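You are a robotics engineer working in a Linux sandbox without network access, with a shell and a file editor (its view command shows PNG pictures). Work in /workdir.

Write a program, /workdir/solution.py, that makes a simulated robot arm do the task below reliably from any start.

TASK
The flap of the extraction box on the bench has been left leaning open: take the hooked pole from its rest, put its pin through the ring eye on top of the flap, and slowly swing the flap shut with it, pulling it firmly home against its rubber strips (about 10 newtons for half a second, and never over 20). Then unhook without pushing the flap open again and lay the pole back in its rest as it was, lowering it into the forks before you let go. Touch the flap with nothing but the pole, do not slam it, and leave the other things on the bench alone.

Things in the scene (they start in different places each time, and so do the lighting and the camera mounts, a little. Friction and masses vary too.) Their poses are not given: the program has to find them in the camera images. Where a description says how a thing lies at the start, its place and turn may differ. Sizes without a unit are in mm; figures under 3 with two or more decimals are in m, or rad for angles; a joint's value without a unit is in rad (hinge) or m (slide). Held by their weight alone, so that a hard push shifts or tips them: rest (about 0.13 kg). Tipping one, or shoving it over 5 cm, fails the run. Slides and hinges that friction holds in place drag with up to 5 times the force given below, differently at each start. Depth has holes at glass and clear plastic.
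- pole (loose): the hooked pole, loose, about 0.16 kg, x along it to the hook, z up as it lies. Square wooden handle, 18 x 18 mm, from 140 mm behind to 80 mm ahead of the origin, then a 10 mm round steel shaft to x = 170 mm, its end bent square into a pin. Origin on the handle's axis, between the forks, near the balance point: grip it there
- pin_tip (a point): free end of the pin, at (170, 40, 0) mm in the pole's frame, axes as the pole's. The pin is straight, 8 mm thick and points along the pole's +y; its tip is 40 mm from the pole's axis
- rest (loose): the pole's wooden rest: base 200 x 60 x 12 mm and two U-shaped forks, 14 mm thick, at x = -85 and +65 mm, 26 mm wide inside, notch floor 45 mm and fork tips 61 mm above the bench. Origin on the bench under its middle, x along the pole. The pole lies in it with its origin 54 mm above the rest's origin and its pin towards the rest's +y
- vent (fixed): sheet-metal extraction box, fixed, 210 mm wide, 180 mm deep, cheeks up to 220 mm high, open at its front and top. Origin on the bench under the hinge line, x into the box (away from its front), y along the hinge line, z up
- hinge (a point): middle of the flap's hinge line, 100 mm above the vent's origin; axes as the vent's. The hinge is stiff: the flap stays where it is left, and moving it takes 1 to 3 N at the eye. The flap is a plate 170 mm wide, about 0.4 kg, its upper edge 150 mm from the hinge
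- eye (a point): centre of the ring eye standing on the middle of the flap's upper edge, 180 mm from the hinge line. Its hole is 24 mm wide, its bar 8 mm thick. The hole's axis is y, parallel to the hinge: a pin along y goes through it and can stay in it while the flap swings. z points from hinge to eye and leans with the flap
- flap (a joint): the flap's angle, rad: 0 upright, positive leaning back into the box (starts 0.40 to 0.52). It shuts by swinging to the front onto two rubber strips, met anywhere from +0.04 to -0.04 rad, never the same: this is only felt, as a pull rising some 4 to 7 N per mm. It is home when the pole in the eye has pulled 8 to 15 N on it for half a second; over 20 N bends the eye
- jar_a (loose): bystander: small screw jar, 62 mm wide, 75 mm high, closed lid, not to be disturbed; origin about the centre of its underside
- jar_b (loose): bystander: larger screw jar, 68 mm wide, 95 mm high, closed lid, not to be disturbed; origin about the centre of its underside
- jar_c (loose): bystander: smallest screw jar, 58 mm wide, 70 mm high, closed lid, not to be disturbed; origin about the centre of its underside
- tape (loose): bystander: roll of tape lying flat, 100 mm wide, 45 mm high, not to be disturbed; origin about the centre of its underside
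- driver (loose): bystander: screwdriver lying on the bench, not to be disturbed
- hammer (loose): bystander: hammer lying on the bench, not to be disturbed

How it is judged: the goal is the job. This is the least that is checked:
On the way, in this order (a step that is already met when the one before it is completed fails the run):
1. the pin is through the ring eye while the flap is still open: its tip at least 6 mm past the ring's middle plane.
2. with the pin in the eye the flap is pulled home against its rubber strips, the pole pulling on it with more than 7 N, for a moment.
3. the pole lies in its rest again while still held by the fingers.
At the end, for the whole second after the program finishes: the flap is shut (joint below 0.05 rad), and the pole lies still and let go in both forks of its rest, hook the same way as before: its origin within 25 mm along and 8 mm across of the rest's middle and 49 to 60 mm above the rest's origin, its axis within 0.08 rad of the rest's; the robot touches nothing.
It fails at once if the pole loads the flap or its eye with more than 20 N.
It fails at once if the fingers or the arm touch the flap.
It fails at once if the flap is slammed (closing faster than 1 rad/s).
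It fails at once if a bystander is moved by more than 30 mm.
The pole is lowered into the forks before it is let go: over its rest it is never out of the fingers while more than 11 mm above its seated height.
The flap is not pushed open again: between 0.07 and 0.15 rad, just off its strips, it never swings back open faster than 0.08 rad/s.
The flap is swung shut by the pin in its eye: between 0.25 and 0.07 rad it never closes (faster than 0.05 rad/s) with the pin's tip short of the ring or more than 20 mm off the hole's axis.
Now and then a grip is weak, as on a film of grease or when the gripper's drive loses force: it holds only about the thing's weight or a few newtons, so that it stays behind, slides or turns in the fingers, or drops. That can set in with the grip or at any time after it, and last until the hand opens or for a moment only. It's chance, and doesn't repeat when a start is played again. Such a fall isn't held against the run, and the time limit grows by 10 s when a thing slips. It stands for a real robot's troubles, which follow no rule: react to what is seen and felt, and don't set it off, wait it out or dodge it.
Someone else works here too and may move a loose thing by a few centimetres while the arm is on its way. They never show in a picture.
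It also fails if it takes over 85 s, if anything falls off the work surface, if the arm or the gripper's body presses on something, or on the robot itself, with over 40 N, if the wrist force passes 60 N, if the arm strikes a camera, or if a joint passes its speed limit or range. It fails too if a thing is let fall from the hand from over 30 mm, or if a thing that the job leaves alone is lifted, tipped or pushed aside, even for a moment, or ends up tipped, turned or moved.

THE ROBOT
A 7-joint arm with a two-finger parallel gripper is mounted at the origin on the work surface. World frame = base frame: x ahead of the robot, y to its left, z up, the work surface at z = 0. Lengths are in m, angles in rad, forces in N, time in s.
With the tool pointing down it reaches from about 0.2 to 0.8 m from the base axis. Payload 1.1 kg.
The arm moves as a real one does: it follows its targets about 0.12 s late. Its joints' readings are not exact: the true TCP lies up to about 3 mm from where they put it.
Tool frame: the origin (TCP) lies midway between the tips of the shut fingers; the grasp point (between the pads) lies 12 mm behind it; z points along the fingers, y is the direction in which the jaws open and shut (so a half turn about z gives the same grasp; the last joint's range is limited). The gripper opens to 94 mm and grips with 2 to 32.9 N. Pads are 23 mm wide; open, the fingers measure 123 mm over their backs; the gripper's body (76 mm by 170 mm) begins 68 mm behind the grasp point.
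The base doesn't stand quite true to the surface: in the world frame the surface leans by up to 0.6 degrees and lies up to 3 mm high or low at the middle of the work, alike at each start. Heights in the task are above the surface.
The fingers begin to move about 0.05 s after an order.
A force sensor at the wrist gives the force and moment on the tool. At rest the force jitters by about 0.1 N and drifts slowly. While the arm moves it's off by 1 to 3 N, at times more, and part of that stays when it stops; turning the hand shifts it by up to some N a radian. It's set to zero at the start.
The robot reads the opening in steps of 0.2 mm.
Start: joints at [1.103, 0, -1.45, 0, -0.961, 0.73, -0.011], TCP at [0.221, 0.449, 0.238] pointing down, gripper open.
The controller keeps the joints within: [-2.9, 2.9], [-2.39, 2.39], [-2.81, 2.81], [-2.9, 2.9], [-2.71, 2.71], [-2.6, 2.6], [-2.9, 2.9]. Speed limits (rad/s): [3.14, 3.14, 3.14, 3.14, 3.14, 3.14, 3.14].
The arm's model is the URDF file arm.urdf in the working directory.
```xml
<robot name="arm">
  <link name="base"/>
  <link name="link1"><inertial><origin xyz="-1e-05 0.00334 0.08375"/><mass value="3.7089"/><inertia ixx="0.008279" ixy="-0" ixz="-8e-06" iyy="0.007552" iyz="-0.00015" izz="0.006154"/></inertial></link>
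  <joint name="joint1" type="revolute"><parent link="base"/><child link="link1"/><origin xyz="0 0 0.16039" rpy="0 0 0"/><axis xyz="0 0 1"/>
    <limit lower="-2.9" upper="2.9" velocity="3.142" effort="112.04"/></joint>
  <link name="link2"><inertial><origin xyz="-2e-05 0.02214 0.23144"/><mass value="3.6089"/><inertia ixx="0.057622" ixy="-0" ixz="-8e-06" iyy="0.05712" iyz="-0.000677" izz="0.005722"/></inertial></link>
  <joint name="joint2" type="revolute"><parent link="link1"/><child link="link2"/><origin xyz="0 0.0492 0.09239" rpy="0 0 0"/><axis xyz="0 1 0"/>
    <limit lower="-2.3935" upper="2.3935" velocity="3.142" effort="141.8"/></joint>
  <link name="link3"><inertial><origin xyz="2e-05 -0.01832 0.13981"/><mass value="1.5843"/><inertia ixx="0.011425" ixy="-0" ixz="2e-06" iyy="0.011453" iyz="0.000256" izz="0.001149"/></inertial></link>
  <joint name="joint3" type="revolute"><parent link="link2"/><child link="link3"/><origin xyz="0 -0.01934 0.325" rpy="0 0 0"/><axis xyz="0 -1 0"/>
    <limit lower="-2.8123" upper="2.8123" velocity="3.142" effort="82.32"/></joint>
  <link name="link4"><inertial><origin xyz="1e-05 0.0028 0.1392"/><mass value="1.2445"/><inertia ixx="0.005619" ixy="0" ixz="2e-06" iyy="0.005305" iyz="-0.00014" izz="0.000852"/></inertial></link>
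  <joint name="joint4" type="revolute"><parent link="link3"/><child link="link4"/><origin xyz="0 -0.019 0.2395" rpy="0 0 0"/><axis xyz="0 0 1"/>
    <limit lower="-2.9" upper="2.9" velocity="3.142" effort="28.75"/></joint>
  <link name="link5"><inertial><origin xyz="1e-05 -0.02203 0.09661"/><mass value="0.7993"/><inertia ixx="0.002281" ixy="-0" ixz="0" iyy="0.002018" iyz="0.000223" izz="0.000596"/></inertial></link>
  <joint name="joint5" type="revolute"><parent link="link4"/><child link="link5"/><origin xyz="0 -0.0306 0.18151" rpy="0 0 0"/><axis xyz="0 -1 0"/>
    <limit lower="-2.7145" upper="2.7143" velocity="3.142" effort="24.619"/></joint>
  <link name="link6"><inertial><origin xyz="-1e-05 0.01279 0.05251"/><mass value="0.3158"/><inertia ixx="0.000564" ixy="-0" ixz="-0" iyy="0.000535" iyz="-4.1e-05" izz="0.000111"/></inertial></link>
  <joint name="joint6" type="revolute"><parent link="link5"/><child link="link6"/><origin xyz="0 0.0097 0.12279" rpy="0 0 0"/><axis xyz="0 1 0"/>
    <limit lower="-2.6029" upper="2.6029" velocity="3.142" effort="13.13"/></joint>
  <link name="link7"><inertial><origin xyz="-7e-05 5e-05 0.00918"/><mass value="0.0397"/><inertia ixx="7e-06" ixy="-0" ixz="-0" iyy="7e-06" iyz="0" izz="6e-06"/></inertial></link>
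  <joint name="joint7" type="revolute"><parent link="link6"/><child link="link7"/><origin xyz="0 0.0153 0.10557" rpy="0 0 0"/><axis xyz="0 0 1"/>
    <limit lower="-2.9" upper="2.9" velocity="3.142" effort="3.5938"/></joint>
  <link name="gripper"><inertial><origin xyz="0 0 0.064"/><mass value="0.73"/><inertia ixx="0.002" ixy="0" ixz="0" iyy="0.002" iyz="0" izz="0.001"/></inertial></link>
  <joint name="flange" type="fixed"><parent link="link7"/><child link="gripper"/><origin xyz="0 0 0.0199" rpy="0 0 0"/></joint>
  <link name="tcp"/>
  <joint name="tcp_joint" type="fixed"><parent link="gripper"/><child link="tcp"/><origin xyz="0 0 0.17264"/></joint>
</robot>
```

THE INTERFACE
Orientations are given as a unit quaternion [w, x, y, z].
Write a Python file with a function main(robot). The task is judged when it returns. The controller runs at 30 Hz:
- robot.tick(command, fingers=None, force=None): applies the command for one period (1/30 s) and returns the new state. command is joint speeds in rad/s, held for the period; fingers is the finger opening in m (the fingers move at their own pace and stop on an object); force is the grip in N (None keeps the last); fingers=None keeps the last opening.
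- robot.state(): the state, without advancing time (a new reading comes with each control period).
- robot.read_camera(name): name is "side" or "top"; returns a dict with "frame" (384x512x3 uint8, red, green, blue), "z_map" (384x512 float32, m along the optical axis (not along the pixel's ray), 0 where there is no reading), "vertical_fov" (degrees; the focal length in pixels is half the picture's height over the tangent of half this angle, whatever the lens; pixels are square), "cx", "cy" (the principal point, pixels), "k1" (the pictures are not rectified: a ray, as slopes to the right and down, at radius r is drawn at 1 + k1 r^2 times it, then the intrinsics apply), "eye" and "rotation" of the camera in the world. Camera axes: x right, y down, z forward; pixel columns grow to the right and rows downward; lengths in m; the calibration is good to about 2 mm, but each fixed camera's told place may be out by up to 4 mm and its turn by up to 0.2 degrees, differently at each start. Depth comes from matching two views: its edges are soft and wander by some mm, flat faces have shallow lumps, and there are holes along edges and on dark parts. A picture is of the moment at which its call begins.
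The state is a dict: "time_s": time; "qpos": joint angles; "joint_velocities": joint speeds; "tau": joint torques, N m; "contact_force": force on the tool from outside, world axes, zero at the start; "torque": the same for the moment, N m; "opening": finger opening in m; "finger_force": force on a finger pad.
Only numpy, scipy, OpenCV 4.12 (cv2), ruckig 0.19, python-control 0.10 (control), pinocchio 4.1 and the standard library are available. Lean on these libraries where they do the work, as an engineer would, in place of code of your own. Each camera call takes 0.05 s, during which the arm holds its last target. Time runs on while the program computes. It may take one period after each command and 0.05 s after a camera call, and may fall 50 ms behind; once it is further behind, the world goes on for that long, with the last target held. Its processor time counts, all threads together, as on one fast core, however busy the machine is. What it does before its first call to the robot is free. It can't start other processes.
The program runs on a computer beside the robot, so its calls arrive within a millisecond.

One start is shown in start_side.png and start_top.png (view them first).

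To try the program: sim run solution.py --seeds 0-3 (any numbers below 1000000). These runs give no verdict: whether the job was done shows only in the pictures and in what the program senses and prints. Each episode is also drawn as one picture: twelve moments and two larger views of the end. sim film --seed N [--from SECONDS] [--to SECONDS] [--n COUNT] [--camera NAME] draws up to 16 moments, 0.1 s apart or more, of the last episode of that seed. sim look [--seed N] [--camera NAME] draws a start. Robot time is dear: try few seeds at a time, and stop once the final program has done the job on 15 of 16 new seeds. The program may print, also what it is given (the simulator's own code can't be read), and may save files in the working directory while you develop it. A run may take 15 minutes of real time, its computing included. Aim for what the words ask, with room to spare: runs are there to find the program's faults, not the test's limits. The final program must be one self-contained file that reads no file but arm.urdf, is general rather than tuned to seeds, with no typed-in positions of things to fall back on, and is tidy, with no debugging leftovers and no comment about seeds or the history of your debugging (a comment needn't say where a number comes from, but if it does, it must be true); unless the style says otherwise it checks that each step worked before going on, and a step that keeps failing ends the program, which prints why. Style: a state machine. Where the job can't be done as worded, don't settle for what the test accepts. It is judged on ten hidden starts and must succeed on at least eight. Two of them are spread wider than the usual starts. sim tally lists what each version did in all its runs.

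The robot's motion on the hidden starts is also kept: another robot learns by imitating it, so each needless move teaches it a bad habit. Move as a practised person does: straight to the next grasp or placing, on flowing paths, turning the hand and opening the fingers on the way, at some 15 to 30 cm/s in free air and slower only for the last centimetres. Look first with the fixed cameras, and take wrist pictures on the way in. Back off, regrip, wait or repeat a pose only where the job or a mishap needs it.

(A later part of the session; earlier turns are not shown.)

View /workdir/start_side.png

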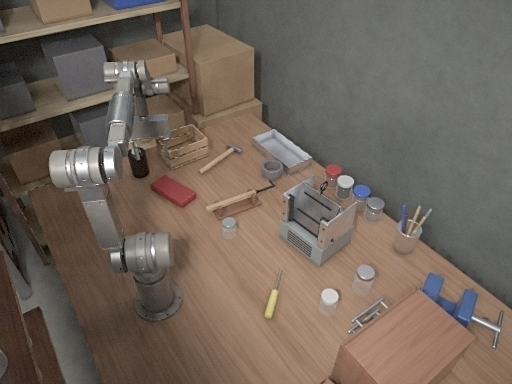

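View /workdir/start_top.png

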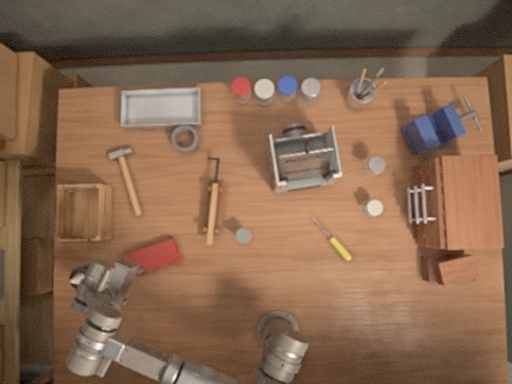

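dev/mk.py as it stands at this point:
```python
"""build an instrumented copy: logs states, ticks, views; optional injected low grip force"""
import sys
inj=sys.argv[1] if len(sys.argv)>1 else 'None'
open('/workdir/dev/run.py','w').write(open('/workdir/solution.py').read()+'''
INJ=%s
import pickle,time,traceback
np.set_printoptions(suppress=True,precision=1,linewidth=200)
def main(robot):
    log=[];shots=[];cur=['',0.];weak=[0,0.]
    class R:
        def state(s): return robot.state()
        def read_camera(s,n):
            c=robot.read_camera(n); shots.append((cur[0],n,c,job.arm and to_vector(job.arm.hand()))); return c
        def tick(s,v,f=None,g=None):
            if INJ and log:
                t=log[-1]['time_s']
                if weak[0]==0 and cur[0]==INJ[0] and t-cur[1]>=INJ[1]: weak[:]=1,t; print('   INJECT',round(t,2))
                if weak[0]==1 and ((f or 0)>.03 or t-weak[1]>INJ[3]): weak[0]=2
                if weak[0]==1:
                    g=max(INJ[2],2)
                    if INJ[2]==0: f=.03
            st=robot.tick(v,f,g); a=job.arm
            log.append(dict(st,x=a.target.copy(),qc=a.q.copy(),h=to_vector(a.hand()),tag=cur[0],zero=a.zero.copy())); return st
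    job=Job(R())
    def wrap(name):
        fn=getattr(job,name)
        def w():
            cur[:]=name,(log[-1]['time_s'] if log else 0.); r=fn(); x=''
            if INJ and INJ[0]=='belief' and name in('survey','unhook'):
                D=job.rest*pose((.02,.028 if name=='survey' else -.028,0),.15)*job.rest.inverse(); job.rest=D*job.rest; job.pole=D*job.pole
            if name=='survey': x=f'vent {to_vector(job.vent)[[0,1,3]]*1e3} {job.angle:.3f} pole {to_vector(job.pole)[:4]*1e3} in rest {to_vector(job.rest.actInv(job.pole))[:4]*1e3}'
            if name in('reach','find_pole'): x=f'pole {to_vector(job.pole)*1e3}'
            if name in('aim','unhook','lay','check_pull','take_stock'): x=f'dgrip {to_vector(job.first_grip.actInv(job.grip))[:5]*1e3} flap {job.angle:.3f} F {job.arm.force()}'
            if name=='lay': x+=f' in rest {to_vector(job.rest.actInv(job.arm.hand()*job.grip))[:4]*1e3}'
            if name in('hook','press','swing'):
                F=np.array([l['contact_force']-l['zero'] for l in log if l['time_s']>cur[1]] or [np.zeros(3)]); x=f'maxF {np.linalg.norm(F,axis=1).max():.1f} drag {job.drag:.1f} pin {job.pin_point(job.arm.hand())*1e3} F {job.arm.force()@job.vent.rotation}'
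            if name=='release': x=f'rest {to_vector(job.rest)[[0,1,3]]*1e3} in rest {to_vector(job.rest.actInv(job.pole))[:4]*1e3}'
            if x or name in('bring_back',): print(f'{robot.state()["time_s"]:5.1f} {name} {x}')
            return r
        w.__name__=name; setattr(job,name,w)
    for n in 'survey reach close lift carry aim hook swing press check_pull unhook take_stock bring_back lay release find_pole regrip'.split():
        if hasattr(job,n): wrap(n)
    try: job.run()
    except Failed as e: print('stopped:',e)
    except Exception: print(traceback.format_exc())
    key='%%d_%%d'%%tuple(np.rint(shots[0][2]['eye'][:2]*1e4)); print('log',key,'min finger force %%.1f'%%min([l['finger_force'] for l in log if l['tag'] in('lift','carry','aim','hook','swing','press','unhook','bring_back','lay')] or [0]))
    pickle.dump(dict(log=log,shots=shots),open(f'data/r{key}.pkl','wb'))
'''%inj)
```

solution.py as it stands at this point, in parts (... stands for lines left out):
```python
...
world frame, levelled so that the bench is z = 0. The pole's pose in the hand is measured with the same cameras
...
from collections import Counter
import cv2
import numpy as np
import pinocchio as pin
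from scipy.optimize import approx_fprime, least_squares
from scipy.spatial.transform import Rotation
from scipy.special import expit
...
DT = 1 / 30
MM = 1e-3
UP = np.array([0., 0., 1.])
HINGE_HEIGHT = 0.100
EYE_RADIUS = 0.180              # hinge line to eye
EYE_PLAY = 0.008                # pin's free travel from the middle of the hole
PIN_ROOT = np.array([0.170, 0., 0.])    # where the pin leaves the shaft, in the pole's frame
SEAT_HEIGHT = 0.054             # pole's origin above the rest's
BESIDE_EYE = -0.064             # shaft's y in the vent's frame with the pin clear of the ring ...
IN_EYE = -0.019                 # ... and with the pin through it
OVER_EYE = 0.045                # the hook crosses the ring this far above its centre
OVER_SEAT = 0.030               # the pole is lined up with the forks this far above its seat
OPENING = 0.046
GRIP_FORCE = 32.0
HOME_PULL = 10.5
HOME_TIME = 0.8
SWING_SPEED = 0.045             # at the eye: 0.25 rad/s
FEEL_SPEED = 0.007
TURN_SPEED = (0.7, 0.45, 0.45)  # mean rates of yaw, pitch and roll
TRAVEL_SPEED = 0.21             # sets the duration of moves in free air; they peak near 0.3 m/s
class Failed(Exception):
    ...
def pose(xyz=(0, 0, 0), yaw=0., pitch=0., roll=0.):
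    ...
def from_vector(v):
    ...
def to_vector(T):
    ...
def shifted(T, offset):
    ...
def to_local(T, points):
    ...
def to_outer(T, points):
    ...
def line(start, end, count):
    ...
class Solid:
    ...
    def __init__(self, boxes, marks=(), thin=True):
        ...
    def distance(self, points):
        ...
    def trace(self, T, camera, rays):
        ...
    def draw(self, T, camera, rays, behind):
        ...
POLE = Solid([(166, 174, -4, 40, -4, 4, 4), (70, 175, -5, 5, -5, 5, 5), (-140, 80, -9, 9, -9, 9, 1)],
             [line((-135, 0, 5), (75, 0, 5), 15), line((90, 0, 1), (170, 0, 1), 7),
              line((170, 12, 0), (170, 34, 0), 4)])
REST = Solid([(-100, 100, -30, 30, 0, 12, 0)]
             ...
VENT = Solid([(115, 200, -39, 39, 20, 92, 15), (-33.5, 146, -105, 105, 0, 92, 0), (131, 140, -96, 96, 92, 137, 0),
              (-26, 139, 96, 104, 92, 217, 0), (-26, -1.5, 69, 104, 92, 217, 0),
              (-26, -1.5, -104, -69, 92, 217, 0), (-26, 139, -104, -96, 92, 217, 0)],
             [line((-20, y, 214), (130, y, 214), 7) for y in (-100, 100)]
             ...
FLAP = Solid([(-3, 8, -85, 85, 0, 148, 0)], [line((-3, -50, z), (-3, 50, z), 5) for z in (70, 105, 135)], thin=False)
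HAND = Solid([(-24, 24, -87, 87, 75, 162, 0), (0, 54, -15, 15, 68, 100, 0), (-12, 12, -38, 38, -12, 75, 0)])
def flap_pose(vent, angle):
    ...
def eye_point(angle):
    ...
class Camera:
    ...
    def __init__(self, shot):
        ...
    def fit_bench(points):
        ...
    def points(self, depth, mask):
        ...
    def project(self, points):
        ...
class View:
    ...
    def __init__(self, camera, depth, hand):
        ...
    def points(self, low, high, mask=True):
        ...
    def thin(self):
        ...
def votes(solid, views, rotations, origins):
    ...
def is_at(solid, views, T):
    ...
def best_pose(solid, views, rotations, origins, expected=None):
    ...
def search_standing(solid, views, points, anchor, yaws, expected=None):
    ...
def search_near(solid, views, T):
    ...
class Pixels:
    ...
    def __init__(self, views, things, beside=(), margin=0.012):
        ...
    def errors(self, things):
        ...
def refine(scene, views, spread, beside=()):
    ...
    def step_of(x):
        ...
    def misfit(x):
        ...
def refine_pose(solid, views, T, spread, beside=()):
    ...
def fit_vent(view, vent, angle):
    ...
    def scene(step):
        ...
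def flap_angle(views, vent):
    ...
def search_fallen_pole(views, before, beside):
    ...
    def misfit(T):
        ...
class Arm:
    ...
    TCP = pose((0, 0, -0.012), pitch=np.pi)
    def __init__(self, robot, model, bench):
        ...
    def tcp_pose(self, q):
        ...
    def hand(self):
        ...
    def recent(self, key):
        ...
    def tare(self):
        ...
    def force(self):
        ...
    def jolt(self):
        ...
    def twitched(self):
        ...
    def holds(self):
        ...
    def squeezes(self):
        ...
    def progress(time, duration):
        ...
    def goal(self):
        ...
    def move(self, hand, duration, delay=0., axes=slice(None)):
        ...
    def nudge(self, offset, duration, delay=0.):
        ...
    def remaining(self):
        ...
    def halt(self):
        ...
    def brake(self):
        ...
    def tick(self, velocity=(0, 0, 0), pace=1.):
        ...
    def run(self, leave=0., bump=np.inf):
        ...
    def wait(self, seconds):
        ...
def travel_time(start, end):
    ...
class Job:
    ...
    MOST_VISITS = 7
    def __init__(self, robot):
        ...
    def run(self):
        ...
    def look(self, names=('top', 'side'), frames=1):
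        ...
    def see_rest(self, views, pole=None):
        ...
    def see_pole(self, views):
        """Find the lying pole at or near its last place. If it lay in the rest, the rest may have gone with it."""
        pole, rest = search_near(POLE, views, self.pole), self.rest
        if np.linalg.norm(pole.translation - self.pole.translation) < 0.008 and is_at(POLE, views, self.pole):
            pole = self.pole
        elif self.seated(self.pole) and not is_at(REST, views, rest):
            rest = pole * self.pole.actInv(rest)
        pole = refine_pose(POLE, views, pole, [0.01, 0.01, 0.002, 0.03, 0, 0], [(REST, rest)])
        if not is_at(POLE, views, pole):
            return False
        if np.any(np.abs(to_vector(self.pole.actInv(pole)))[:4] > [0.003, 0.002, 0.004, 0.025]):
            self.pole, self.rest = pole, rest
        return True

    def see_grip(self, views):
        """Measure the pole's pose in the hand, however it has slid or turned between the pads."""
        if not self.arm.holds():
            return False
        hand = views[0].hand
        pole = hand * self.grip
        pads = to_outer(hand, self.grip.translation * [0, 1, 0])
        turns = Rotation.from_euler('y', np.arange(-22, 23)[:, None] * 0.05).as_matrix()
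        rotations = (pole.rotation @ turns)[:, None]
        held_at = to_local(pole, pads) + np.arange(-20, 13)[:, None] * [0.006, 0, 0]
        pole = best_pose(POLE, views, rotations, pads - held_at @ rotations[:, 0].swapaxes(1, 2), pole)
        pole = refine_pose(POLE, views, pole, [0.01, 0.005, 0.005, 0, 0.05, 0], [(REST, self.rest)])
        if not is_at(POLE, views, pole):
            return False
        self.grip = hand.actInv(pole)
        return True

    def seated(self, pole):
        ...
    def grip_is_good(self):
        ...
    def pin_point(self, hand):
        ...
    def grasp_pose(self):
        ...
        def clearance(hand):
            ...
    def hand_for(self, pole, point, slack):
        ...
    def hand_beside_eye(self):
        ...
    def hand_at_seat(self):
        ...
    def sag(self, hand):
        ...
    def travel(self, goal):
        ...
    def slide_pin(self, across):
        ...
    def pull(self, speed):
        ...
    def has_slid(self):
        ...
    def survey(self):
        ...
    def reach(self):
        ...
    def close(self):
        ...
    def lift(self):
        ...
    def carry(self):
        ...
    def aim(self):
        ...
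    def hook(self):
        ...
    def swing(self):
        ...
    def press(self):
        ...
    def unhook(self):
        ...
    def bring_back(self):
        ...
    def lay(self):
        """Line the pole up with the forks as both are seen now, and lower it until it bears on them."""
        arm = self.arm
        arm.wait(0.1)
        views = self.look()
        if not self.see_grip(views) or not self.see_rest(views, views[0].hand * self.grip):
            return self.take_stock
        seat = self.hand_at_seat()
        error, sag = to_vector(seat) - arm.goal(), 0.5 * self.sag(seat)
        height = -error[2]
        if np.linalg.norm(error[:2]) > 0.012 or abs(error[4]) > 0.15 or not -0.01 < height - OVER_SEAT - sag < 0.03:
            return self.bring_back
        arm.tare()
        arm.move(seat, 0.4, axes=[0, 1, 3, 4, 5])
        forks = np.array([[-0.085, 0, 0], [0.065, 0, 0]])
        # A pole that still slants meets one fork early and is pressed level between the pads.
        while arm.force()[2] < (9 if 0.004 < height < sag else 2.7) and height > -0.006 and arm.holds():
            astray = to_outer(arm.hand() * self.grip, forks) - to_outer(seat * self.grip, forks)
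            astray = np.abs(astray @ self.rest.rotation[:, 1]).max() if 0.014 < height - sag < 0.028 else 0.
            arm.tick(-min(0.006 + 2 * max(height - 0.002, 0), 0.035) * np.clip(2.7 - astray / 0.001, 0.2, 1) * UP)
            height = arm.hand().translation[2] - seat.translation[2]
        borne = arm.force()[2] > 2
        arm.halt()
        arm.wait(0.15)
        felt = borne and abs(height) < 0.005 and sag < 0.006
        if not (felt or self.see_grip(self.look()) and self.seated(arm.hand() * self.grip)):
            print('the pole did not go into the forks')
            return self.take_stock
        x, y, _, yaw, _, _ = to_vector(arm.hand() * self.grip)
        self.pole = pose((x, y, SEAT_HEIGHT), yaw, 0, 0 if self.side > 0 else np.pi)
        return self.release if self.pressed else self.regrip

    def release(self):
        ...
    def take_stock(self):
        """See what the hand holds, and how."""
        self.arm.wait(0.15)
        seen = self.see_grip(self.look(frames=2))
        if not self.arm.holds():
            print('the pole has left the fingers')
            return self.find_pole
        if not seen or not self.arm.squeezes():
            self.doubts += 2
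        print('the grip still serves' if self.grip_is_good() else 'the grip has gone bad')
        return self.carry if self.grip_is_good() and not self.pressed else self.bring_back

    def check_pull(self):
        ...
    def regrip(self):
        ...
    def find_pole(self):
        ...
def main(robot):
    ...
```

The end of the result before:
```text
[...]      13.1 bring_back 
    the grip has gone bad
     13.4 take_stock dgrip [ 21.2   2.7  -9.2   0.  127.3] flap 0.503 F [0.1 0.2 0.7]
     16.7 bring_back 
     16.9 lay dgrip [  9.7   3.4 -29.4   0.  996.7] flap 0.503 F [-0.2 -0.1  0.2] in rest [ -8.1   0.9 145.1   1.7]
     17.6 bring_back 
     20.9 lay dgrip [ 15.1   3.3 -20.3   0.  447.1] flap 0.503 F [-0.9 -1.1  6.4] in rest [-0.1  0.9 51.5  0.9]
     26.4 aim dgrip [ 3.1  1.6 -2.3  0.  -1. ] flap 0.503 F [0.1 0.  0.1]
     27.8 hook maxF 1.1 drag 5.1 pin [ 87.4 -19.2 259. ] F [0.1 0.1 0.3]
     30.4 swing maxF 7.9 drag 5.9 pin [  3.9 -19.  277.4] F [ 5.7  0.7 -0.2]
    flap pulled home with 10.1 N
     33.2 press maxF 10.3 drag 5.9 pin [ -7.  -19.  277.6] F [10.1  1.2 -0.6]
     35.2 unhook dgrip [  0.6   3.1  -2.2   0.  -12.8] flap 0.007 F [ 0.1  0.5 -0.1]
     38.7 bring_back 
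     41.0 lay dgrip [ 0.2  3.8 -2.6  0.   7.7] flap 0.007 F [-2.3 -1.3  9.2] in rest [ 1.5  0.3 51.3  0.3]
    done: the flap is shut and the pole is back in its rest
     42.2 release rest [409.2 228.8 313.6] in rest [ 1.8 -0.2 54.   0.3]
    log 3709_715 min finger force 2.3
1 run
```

```bash
cd /workdir; python3 - <<'E'
s=open('solution.py').read()
def R(a,b):
    global s
    assert s.count(a)==1,a
    s=s.replace(a,b)
R("""        pole, rest = search_near(POLE, views, self.pole), self.rest
        if np.linalg.norm(pole.translation - self.pole.translation) < 0.008 and is_at(POLE, views, self.pole):
            pole = self.pole
        elif self.seated(self.pole) and not is_at(REST, views, rest):
            rest = pole * self.pole.actInv(rest)
""","""        pole, rest = self.pole, self.rest
        if self.seated(pole) and pole.rotation[2, 2] > 0:
            found = search_near(POLE, views, pole)
            if np.linalg.norm(found.translation - pole.translation) > 0.008 or not is_at(POLE, views, pole):
                pole, rest = found, rest if is_at(REST, views, rest) else found * pole.actInv(rest)
""")
R("""        held_at = to_local(pole, pads) + np.arange(-20, 13)[:, None] * [0.006, 0, 0]
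""","""        slides = np.stack(np.meshgrid(np.arange(-16, 11) * 0.006, 0, [-0.008, 0, 0.008, 0.016]), -1).reshape(-1, 3)
        held_at = to_local(pole, pads) + slides * [1, 1, self.side]
""")
R("""        seen = self.see_grip(self.look(frames=2))
        if not self.arm.holds():""","""        seen = self.see_grip(self.look(frames=2))
        self.arm.wait(0.1)
        if not self.arm.holds():""")
R("""        felt = borne and abs(height) < 0.005 and sag < 0.006
        if not (felt or self.see_grip(self.look()) and self.seated(arm.hand() * self.grip)):
            print('the pole did not go into the forks')
            return self.take_stock
""","""        if not (borne and abs(height) < 0.005 and sag < 0.006):
            views = self.look()
            seen = self.see_grip(views) and self.see_rest(views, arm.hand() * self.grip)
            if not (seen and self.seated(arm.hand() * self.grip)):
                print('the pole did not go into the forks')
                return self.take_stock
""")
open('solution.py','w').write(s)
E
sed -i 's/shots=shots)/shots=shots[:60])/' dev/mk.py; rm data/r37* data/r38* data/r39*
r(){ python3 dev/mk.py "$1"; echo "== $1"; sim run dev/run.py --seeds $2 | grep -v -e drawn -e printed -e survey; }
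r "('swing',0.2,2,99)" 20; r None 25-32
```

```text
== ('swing',0.2,2,99)
seed 20: stopped at 40.03 s: the program stopped with an error, or used up its computing time (40.03 s, 0.37 s of it while the program computed)
  peaks (forces smoothed over 0.04 s; joint_speed as a share of its limit): {'wrist_N': 10.69, 'joint_speed': 0.7}
    Traceback (most recent call last):
      File "/workdir/dev/run.py", line 1028, in main
        pickle.dump(dict(log=log,shots=shots[:60]),open(f'data/r{key}.pkl','wb'))
        ~~~~~~~~~~~^^^^^^^^^^^^^^^^^^^^^^^^^^^^^^^^^^^^^^^^^^^^^^^^^^^^^^^^^^^^^^
    OSError: [Errno 27] File too large
      3.6 reach pole [502.5 213.7  54.  -32.6   0.    0. ]
      7.2 aim dgrip [  3.6   2.5  -0.6   0.  -14.7] flap 0.496 F [0.  0.1 0.4]
      8.7 hook maxF 1.0 drag 0.0 pin [ 86.2 -19.  259.6] F [0.3 0.2 0. ]
       INJECT 8.9
      9.6 swing maxF 4.3 drag 3.8 pin [ 65.7 -19.2 264.1] F [3.9 0.7 0.4]
    the pull faltered with the flap at 0.50 rad
     10.0 check_pull dgrip [17.   1.5 -2.8  0.  -1.5] flap 0.500 F [2.6 0.8 0.4]
     12.0 unhook dgrip [ 15.8  -1.8 -10.5   0.  178.2] flap 0.494 F [-0.4  1.2  0.5]
     12.6 bring_back 
    the grip has gone bad
     13.1 take_stock dgrip [ 15.8  -1.8 -10.5   0.  178.2] flap 0.494 F [ 0.2  0.2 -0. ]
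     14.3 bring_back 
    the pole has left the fingers
     14.8 take_stock dgrip [ 15.8  -1.8 -10.5   0.  178.2] flap 0.494 F [0.4 0.3 1.6]
     15.6 find_pole pole [  468.6    99.5   106.3  -654.1  -783.8 -3096.6]
     18.8 reach pole [  468.6    99.5   106.3  -654.1  -783.8 -3096.6]
     22.6 aim dgrip [  2.7  -0.5   0.    0.  -27.3] flap 0.503 F [-0.  -0.2 -0.2]
     24.0 hook maxF 0.9 drag 3.8 pin [ 86.6  19.  260.5] F [ 0.1 -0.2 -0. ]
     26.6 swing maxF 7.7 drag 6.1 pin [  3.8  18.8 278.6] F [ 5.9 -0.4  0.3]
    flap pulled home with 10.3 N
     30.6 press maxF 10.4 drag 6.1 pin [-12.3  18.8 280.6] F [10.3 -0.3 -0.4]
     32.6 unhook dgrip [  3.2   0.1  -0.6   0.  -15.9] flap 0.001 F [-0.1  0.4 -0.1]
     35.4 bring_back 
     35.6 lay dgrip [  3.2   0.1  -0.6   0.  -15.9] flap 0.001 F [ 0.2 -0.2 -0.1] in rest [ 1.   0.6 87.  -0.4]
    the grip has gone bad
     36.0 take_stock dgrip [  3.2   0.1  -0.6   0.  -15.9] flap 0.001 F [ 0.2 -0.4 -0. ]
     36.4 bring_back 
     36.6 lay dgrip [  3.2   0.1  -0.6   0.  -15.9] flap 0.001 F [ 0.2 -0.5 -0.1] in rest [ 0.5  0.4 85.7 -0.1]
    the grip has gone bad
     37.0 take_stock dgrip [  3.2   0.1  -0.6   0.  -15.9] flap 0.001 F [ 0.2 -0.5  0. ]
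     37.4 bring_back 
     37.6 lay dgrip [  3.2   0.1  -0.6   0.  -15.9] flap 0.001 F [ 0.4 -0.4  0.1] in rest [ 0.5  0.4 85.7 -0.1]
    the grip has gone bad
     38.0 take_stock dgrip [  3.2   0.1  -0.6   0.  -15.9] flap 0.001 F [ 0.2 -0.6  0. ]
     38.4 bring_back 
     38.6 lay dgrip [  3.2   0.1  -0.6   0.  -15.9] flap 0.001 F [ 0.2 -0.5  0. ] in rest [ 0.5  0.4 85.7 -0.1]
    the grip has gone bad
     39.0 take_stock dgrip [  3.2   0.1  -0.6   0.  -15.9] flap 0.001 F [ 0.  -0.4  0. ]
     39.4 bring_back 
     39.6 lay dgrip [  3.2   0.1  -0.6   0.  -15.9] flap 0.001 F [ 0.2 -0.3 -0. ] in rest [ 0.5  0.4 85.7 -0.1]
    the grip has gone bad
     40.0 take_stock dgrip [  3.2   0.1  -0.6   0.  -15.9] flap 0.001 F [ 0.1 -0.5 -0.1]
    stopped: the step "bring_back" keeps failing
    log 3742_629 min finger force 1.3
1 run
== None
seed 25: ran (25.72 s, 0.22 s of it while the program computed)
  peaks (forces smoothed over 0.04 s; joint_speed as a share of its limit): {'wrist_N': 10.68, 'joint_speed': 0.34}
      3.5 reach pole [450.5 211.   54.    4.5  -0.    0. ]
      7.6 aim dgrip [ 2.  -0.   1.8  0.   8. ] flap 0.431 F [-0.2  0.2  0.1]
      9.1 hook maxF 0.8 drag 0.0 pin [ 75.7 -19.1 264.9] F [-0.1 -0.  -0.1]
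     11.3 swing maxF 7.6 drag 5.7 pin [  4.  -19.8 278.7] F [ 5.6  0.8 -0.1]
    flap pulled home with 10.1 N
     15.6 press maxF 10.4 drag 5.7 pin [-15.5 -20.1 279.7] F [10.1  0.7 -0.5]
     17.7 unhook dgrip [ 2.1 -0.7  1.5  0.   5.7] flap -0.018 F [-0.   0.1 -0. ]
     21.1 bring_back 
     23.2 lay dgrip [-0.7  1.4  0.8  0.   8. ] flap -0.018 F [-1.8 -0.8  8. ] in rest [ 1.4  0.5 54.7  0. ]
    done: the flap is shut and the pole is back in its rest
     24.4 release rest [443.4 211.4 -13.1] in rest [ 1.3  0.2 54.   0. ]
    log 3713_398 min finger force 32.0
seed 26: ran (25.23 s, 0.17 s of it while the program computed)
  peaks (forces smoothed over 0.04 s; joint_speed as a share of its limit): {'wrist_N': 10.62, 'joint_speed': 0.4}
      2.9 reach pole [355.6 311.9  54.  338.4  -0.    0. ]
      7.7 aim dgrip [-0.2 -0.6  0.5  0.  -4.3] flap 0.475 F [-0.   0.1  0.2]
      9.1 hook maxF 0.8 drag 0.0 pin [ 82.7 -19.3 261.4] F [-0.1  0.2  0. ]
     11.5 swing maxF 7.4 drag 5.9 pin [  4.  -21.  279.1] F [6.  0.4 0.1]
    flap pulled home with 10.5 N
     14.6 press maxF 10.5 drag 5.9 pin [ -8.  -21.  281.1] F [10.5  0.1 -0.1]
     16.6 unhook dgrip [-1.6  0.   0.8  0.  -9.8] flap 0.017 F [ 0.   0.1 -0.1]
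     20.6 bring_back 
     22.7 lay dgrip [ 0.8  3.1  0.5 -0.  19.8] flap 0.017 F [-1.5 -1.3  9. ] in rest [ 1.6  0.5 54.4  0.1]
    done: the flap is shut and the pole is back in its rest
     23.9 release rest [354.5 310.7 337. ] in rest [ 2.2 -0.1 54.   0.1]
    log 4016_497 min finger force 31.9
seed 27: ran (23.15 s, 0.15 s of it while the program computed)
  peaks (forces smoothed over 0.04 s; joint_speed as a share of its limit): {'wrist_N': 11.37, 'joint_speed': 0.24}
      3.5 reach pole [477.1 224.4  54.  277.9  -0.    0. ]
      7.5 aim dgrip [ 1.8  1.   0.1  0.  55.1] flap 0.444 F [0.  0.2 0.1]
      9.0 hook maxF 0.9 drag 0.0 pin [ 77.3 -18.8 264.5] F [-0.1 -0.1 -0.2]
     11.3 swing maxF 7.9 drag 5.9 pin [  4.  -18.7 279.6] F [ 5.9  0.4 -0.6]
    flap pulled home with 10.5 N
     13.8 press maxF 11.5 drag 5.9 pin [ -5.  -18.6 279.3] F [10.5  0.8 -0.3]
     15.8 unhook dgrip [ 1.4  0.8 -0.7  0.  51.5] flap 0.031 F [-0.2  0.1  0.2]
     18.7 bring_back 
     20.6 lay dgrip [ 0.4 -0.2 -1.6  0.  52.1] flap 0.031 F [-2.5 -0.9  9. ] in rest [ 1.7  0.3 53.4  0.3]
    done: the flap is shut and the pole is back in its rest
     21.9 release rest [467.6 221.4 276.4] in rest [ 2.4 -0.4 54.   0.3]
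    log 3733_701 min finger force 31.8
seed 28: ran (23.97 s, 0.23 s of it while the program computed)
  peaks (forces smoothed over 0.04 s; joint_speed as a share of its limit): {'wrist_N': 11.25, 'joint_speed': 0.34}
      3.0 reach pole [380.3 271.7  54.  249.8  -0.    0. ]
      6.8 aim dgrip [ 1.8  3.8 -1.1  0.  -2.4] flap 0.475 F [0.1 0.  0.2]
      8.3 hook maxF 1.0 drag 0.0 pin [ 82.9 -18.8 261.5] F [-0.3  0.4  0.1]
     10.7 swing maxF 7.4 drag 5.8 pin [  4.  -19.3 279.9] F [ 6.  -0.3 -0.4]
    flap pulled home with 10.6 N
     14.6 press maxF 11.3 drag 5.8 pin [-14.2 -19.1 279.7] F [10.6  0.3  0.1]
     16.6 unhook dgrip [ 1.1  3.5  0.2  0.  11.6] flap -0.018 F [0.3 0.4 0.1]
     19.8 bring_back 
     21.4 lay dgrip [ 0.4  3.9  1.9  0.  21.9] flap -0.018 F [-1.5 -0.8  8.1] in rest [ 1.7  1.1 55.9  1.3]
    done: the flap is shut and the pole is back in its rest
     22.6 release rest [391.3 275.4 233.4] in rest [ 2.7  0.9 54.   1.3]
    log 3661_408 min finger force 32.0
seed 29: ran (24.04 s, 0.14 s of it while the program computed)
  peaks (forces smoothed over 0.04 s; joint_speed as a share of its limit): {'wrist_N': 10.86, 'joint_speed': 0.29}
      3.4 reach pole [421.8 196.5  54.  341.   -0.    0. ]
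      6.8 aim dgrip [ 1.9  1.6 -2.4  0.  -2.4] flap 0.418 F [ 0.1 -0.   0.3]
      8.3 hook maxF 1.2 drag 0.0 pin [ 73.9 -18.9 266.2] F [0.1 0.2 0.2]
     10.5 swing maxF 7.4 drag 6.0 pin [  3.8 -16.1 279.1] F [ 6.  -1.2 -0.8]
    flap pulled home with 10.6 N
     14.8 press maxF 10.6 drag 6.0 pin [-13.1 -16.6 278.3] F [10.6  0.7 -0.3]
     16.8 unhook dgrip [  0.5   2.2  -1.6   0.  -10. ] flap -0.016 F [-0.1 -0.1  0.4]
     19.6 bring_back 
     21.5 lay dgrip [0.6 2.1 0.3 0.  1.6] flap -0.016 F [-2.2 -0.8  9.2] in rest [ 1.6  0.1 54.2  0.3]
    done: the flap is shut and the pole is back in its rest
     22.7 release rest [413.5 193.8 339.1] in rest [ 1.2  0.2 54.   0.3]
    log 3976_511 min finger force 32.0
seed 30: ran (23.23 s, 0.13 s of it while the program computed)
  peaks (forces smoothed over 0.04 s; joint_speed as a share of its limit): {'wrist_N': 10.28, 'joint_speed': 0.28}
      3.6 reach pole [496.  211.3  54.  298.4  -0.    0. ]
      7.3 aim dgrip [ 2.7  1.4 -1.   0.  -4.1] flap 0.455 F [0.1 0.2 0.2]
      8.8 hook maxF 1.5 drag 0.0 pin [ 79.7 -19.1 263. ] F [0.1 0.  0.5]
     11.1 swing maxF 4.6 drag 2.9 pin [  3.8 -19.2 278.4] F [ 2.9 -0.   0.2]
    flap pulled home with 10.1 N
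     13.8 press maxF 10.3 drag 2.9 pin [ -6.  -19.  279.2] F [10.1  0.2 -0.7]
     15.8 unhook dgrip [ 0.3  1.8 -0.8  0.   0.7] flap 0.013 F [0.1 0.4 0.7]
     19.1 bring_back 
     20.7 lay dgrip [-0.7  1.8  1.4  0.  14.1] flap 0.013 F [-1.  -0.2  5.2] in rest [ 1.3  0.  55.4  0. ]
    done: the flap is shut and the pole is back in its rest
     21.9 release rest [496.4 212.  295.1] in rest [ 1.   0.2 54.   0. ]
    log 3929_467 min finger force 32.0
seed 31: ran (23.19 s, 0.16 s of it while the program computed)
  peaks (forces smoothed over 0.04 s; joint_speed as a share of its limit): {'wrist_N': 11.55, 'joint_speed': 0.38}
      3.0 reach pole [367.1 260.9  54.  185.2  -0.    0. ]
      6.7 aim dgrip [ 2.9  1.8 -1.6  0.  -6.1] flap 0.534 F [-0.2  0.2  0.3]
      8.1 hook maxF 1.3 drag 0.0 pin [ 92.1 -19.  256.3] F [-0.   0.3  0.3]
     10.8 swing maxF 7.6 drag 5.6 pin [  3.8 -20.  280.1] F [ 5.7  0.6 -0.2]
    flap pulled home with 11.2 N
     13.3 press maxF 11.4 drag 5.6 pin [ -5.8 -20.  280.3] F [11.2  0.5 -0.3]
     15.3 unhook dgrip [ 1.7  1.5 -2.9  0.  27.1] flap 0.019 F [ 0.1 -0.4  0.1]
     18.4 bring_back 
     20.7 lay dgrip [-0.8  1.9  0.4  0.  19.7] flap 0.019 F [-1.8 -0.8 10. ] in rest [ 1.8  0.6 54.3  0.1]
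    done: the flap is shut and the pole is back in its rest
     21.9 release rest [372.7 260.9 176.2] in rest [ 2.4  0.6 54.   0.1]
    log 3662_339 min finger force 32.0
seed 32: ran (24.52 s, 0.15 s of it while the program computed)
  peaks (forces smoothed over 0.04 s; joint_speed as a share of its limit): {'wrist_N': 10.66, 'joint_speed': 0.25}
      3.4 reach pole [438.4 221.   54.  129.3  -0.    0. ]
    the grip still serves
      6.5 take_stock dgrip [  1.    2.8  -3.8   0.  129.9] flap 0.518 F [-2.1  1.7 -1.9]
      7.2 aim dgrip [  0.8   2.9  -4.8   0.  137.9] flap 0.518 F [-0.2 -0.  -0.2]
      8.7 hook maxF 1.1 drag 0.0 pin [ 88.8 -18.9 255.4] F [ 0.2 -0.2 -0.4]
     11.3 swing maxF 7.9 drag 6.1 pin [  4.  -18.6 275.9] F [ 6.1 -0.1 -0.8]
    flap pulled home with 10.5 N
     14.6 press maxF 11.1 drag 6.1 pin [ -6.7 -18.7 275.2] F [10.5  0.4 -0.7]
     16.6 unhook dgrip [ -0.6   2.9  -2.7   0.  132.5] flap 0.025 F [ 0.3 -0.2  0. ]
     19.4 bring_back 
     22.0 lay dgrip [ -0.5   3.7  -4.8   0.  130.7] flap 0.025 F [-1.3 -0.7  6.2] in rest [ 1.5  0.  52.2 -0.7]
    done: the flap is shut and the pole is back in its rest
     23.2 release rest [429.1 218.9 132.8] in rest [ 1.5 -0.4 54.  -0.7]
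    log 3893_474 min finger force 14.4
8 run
```

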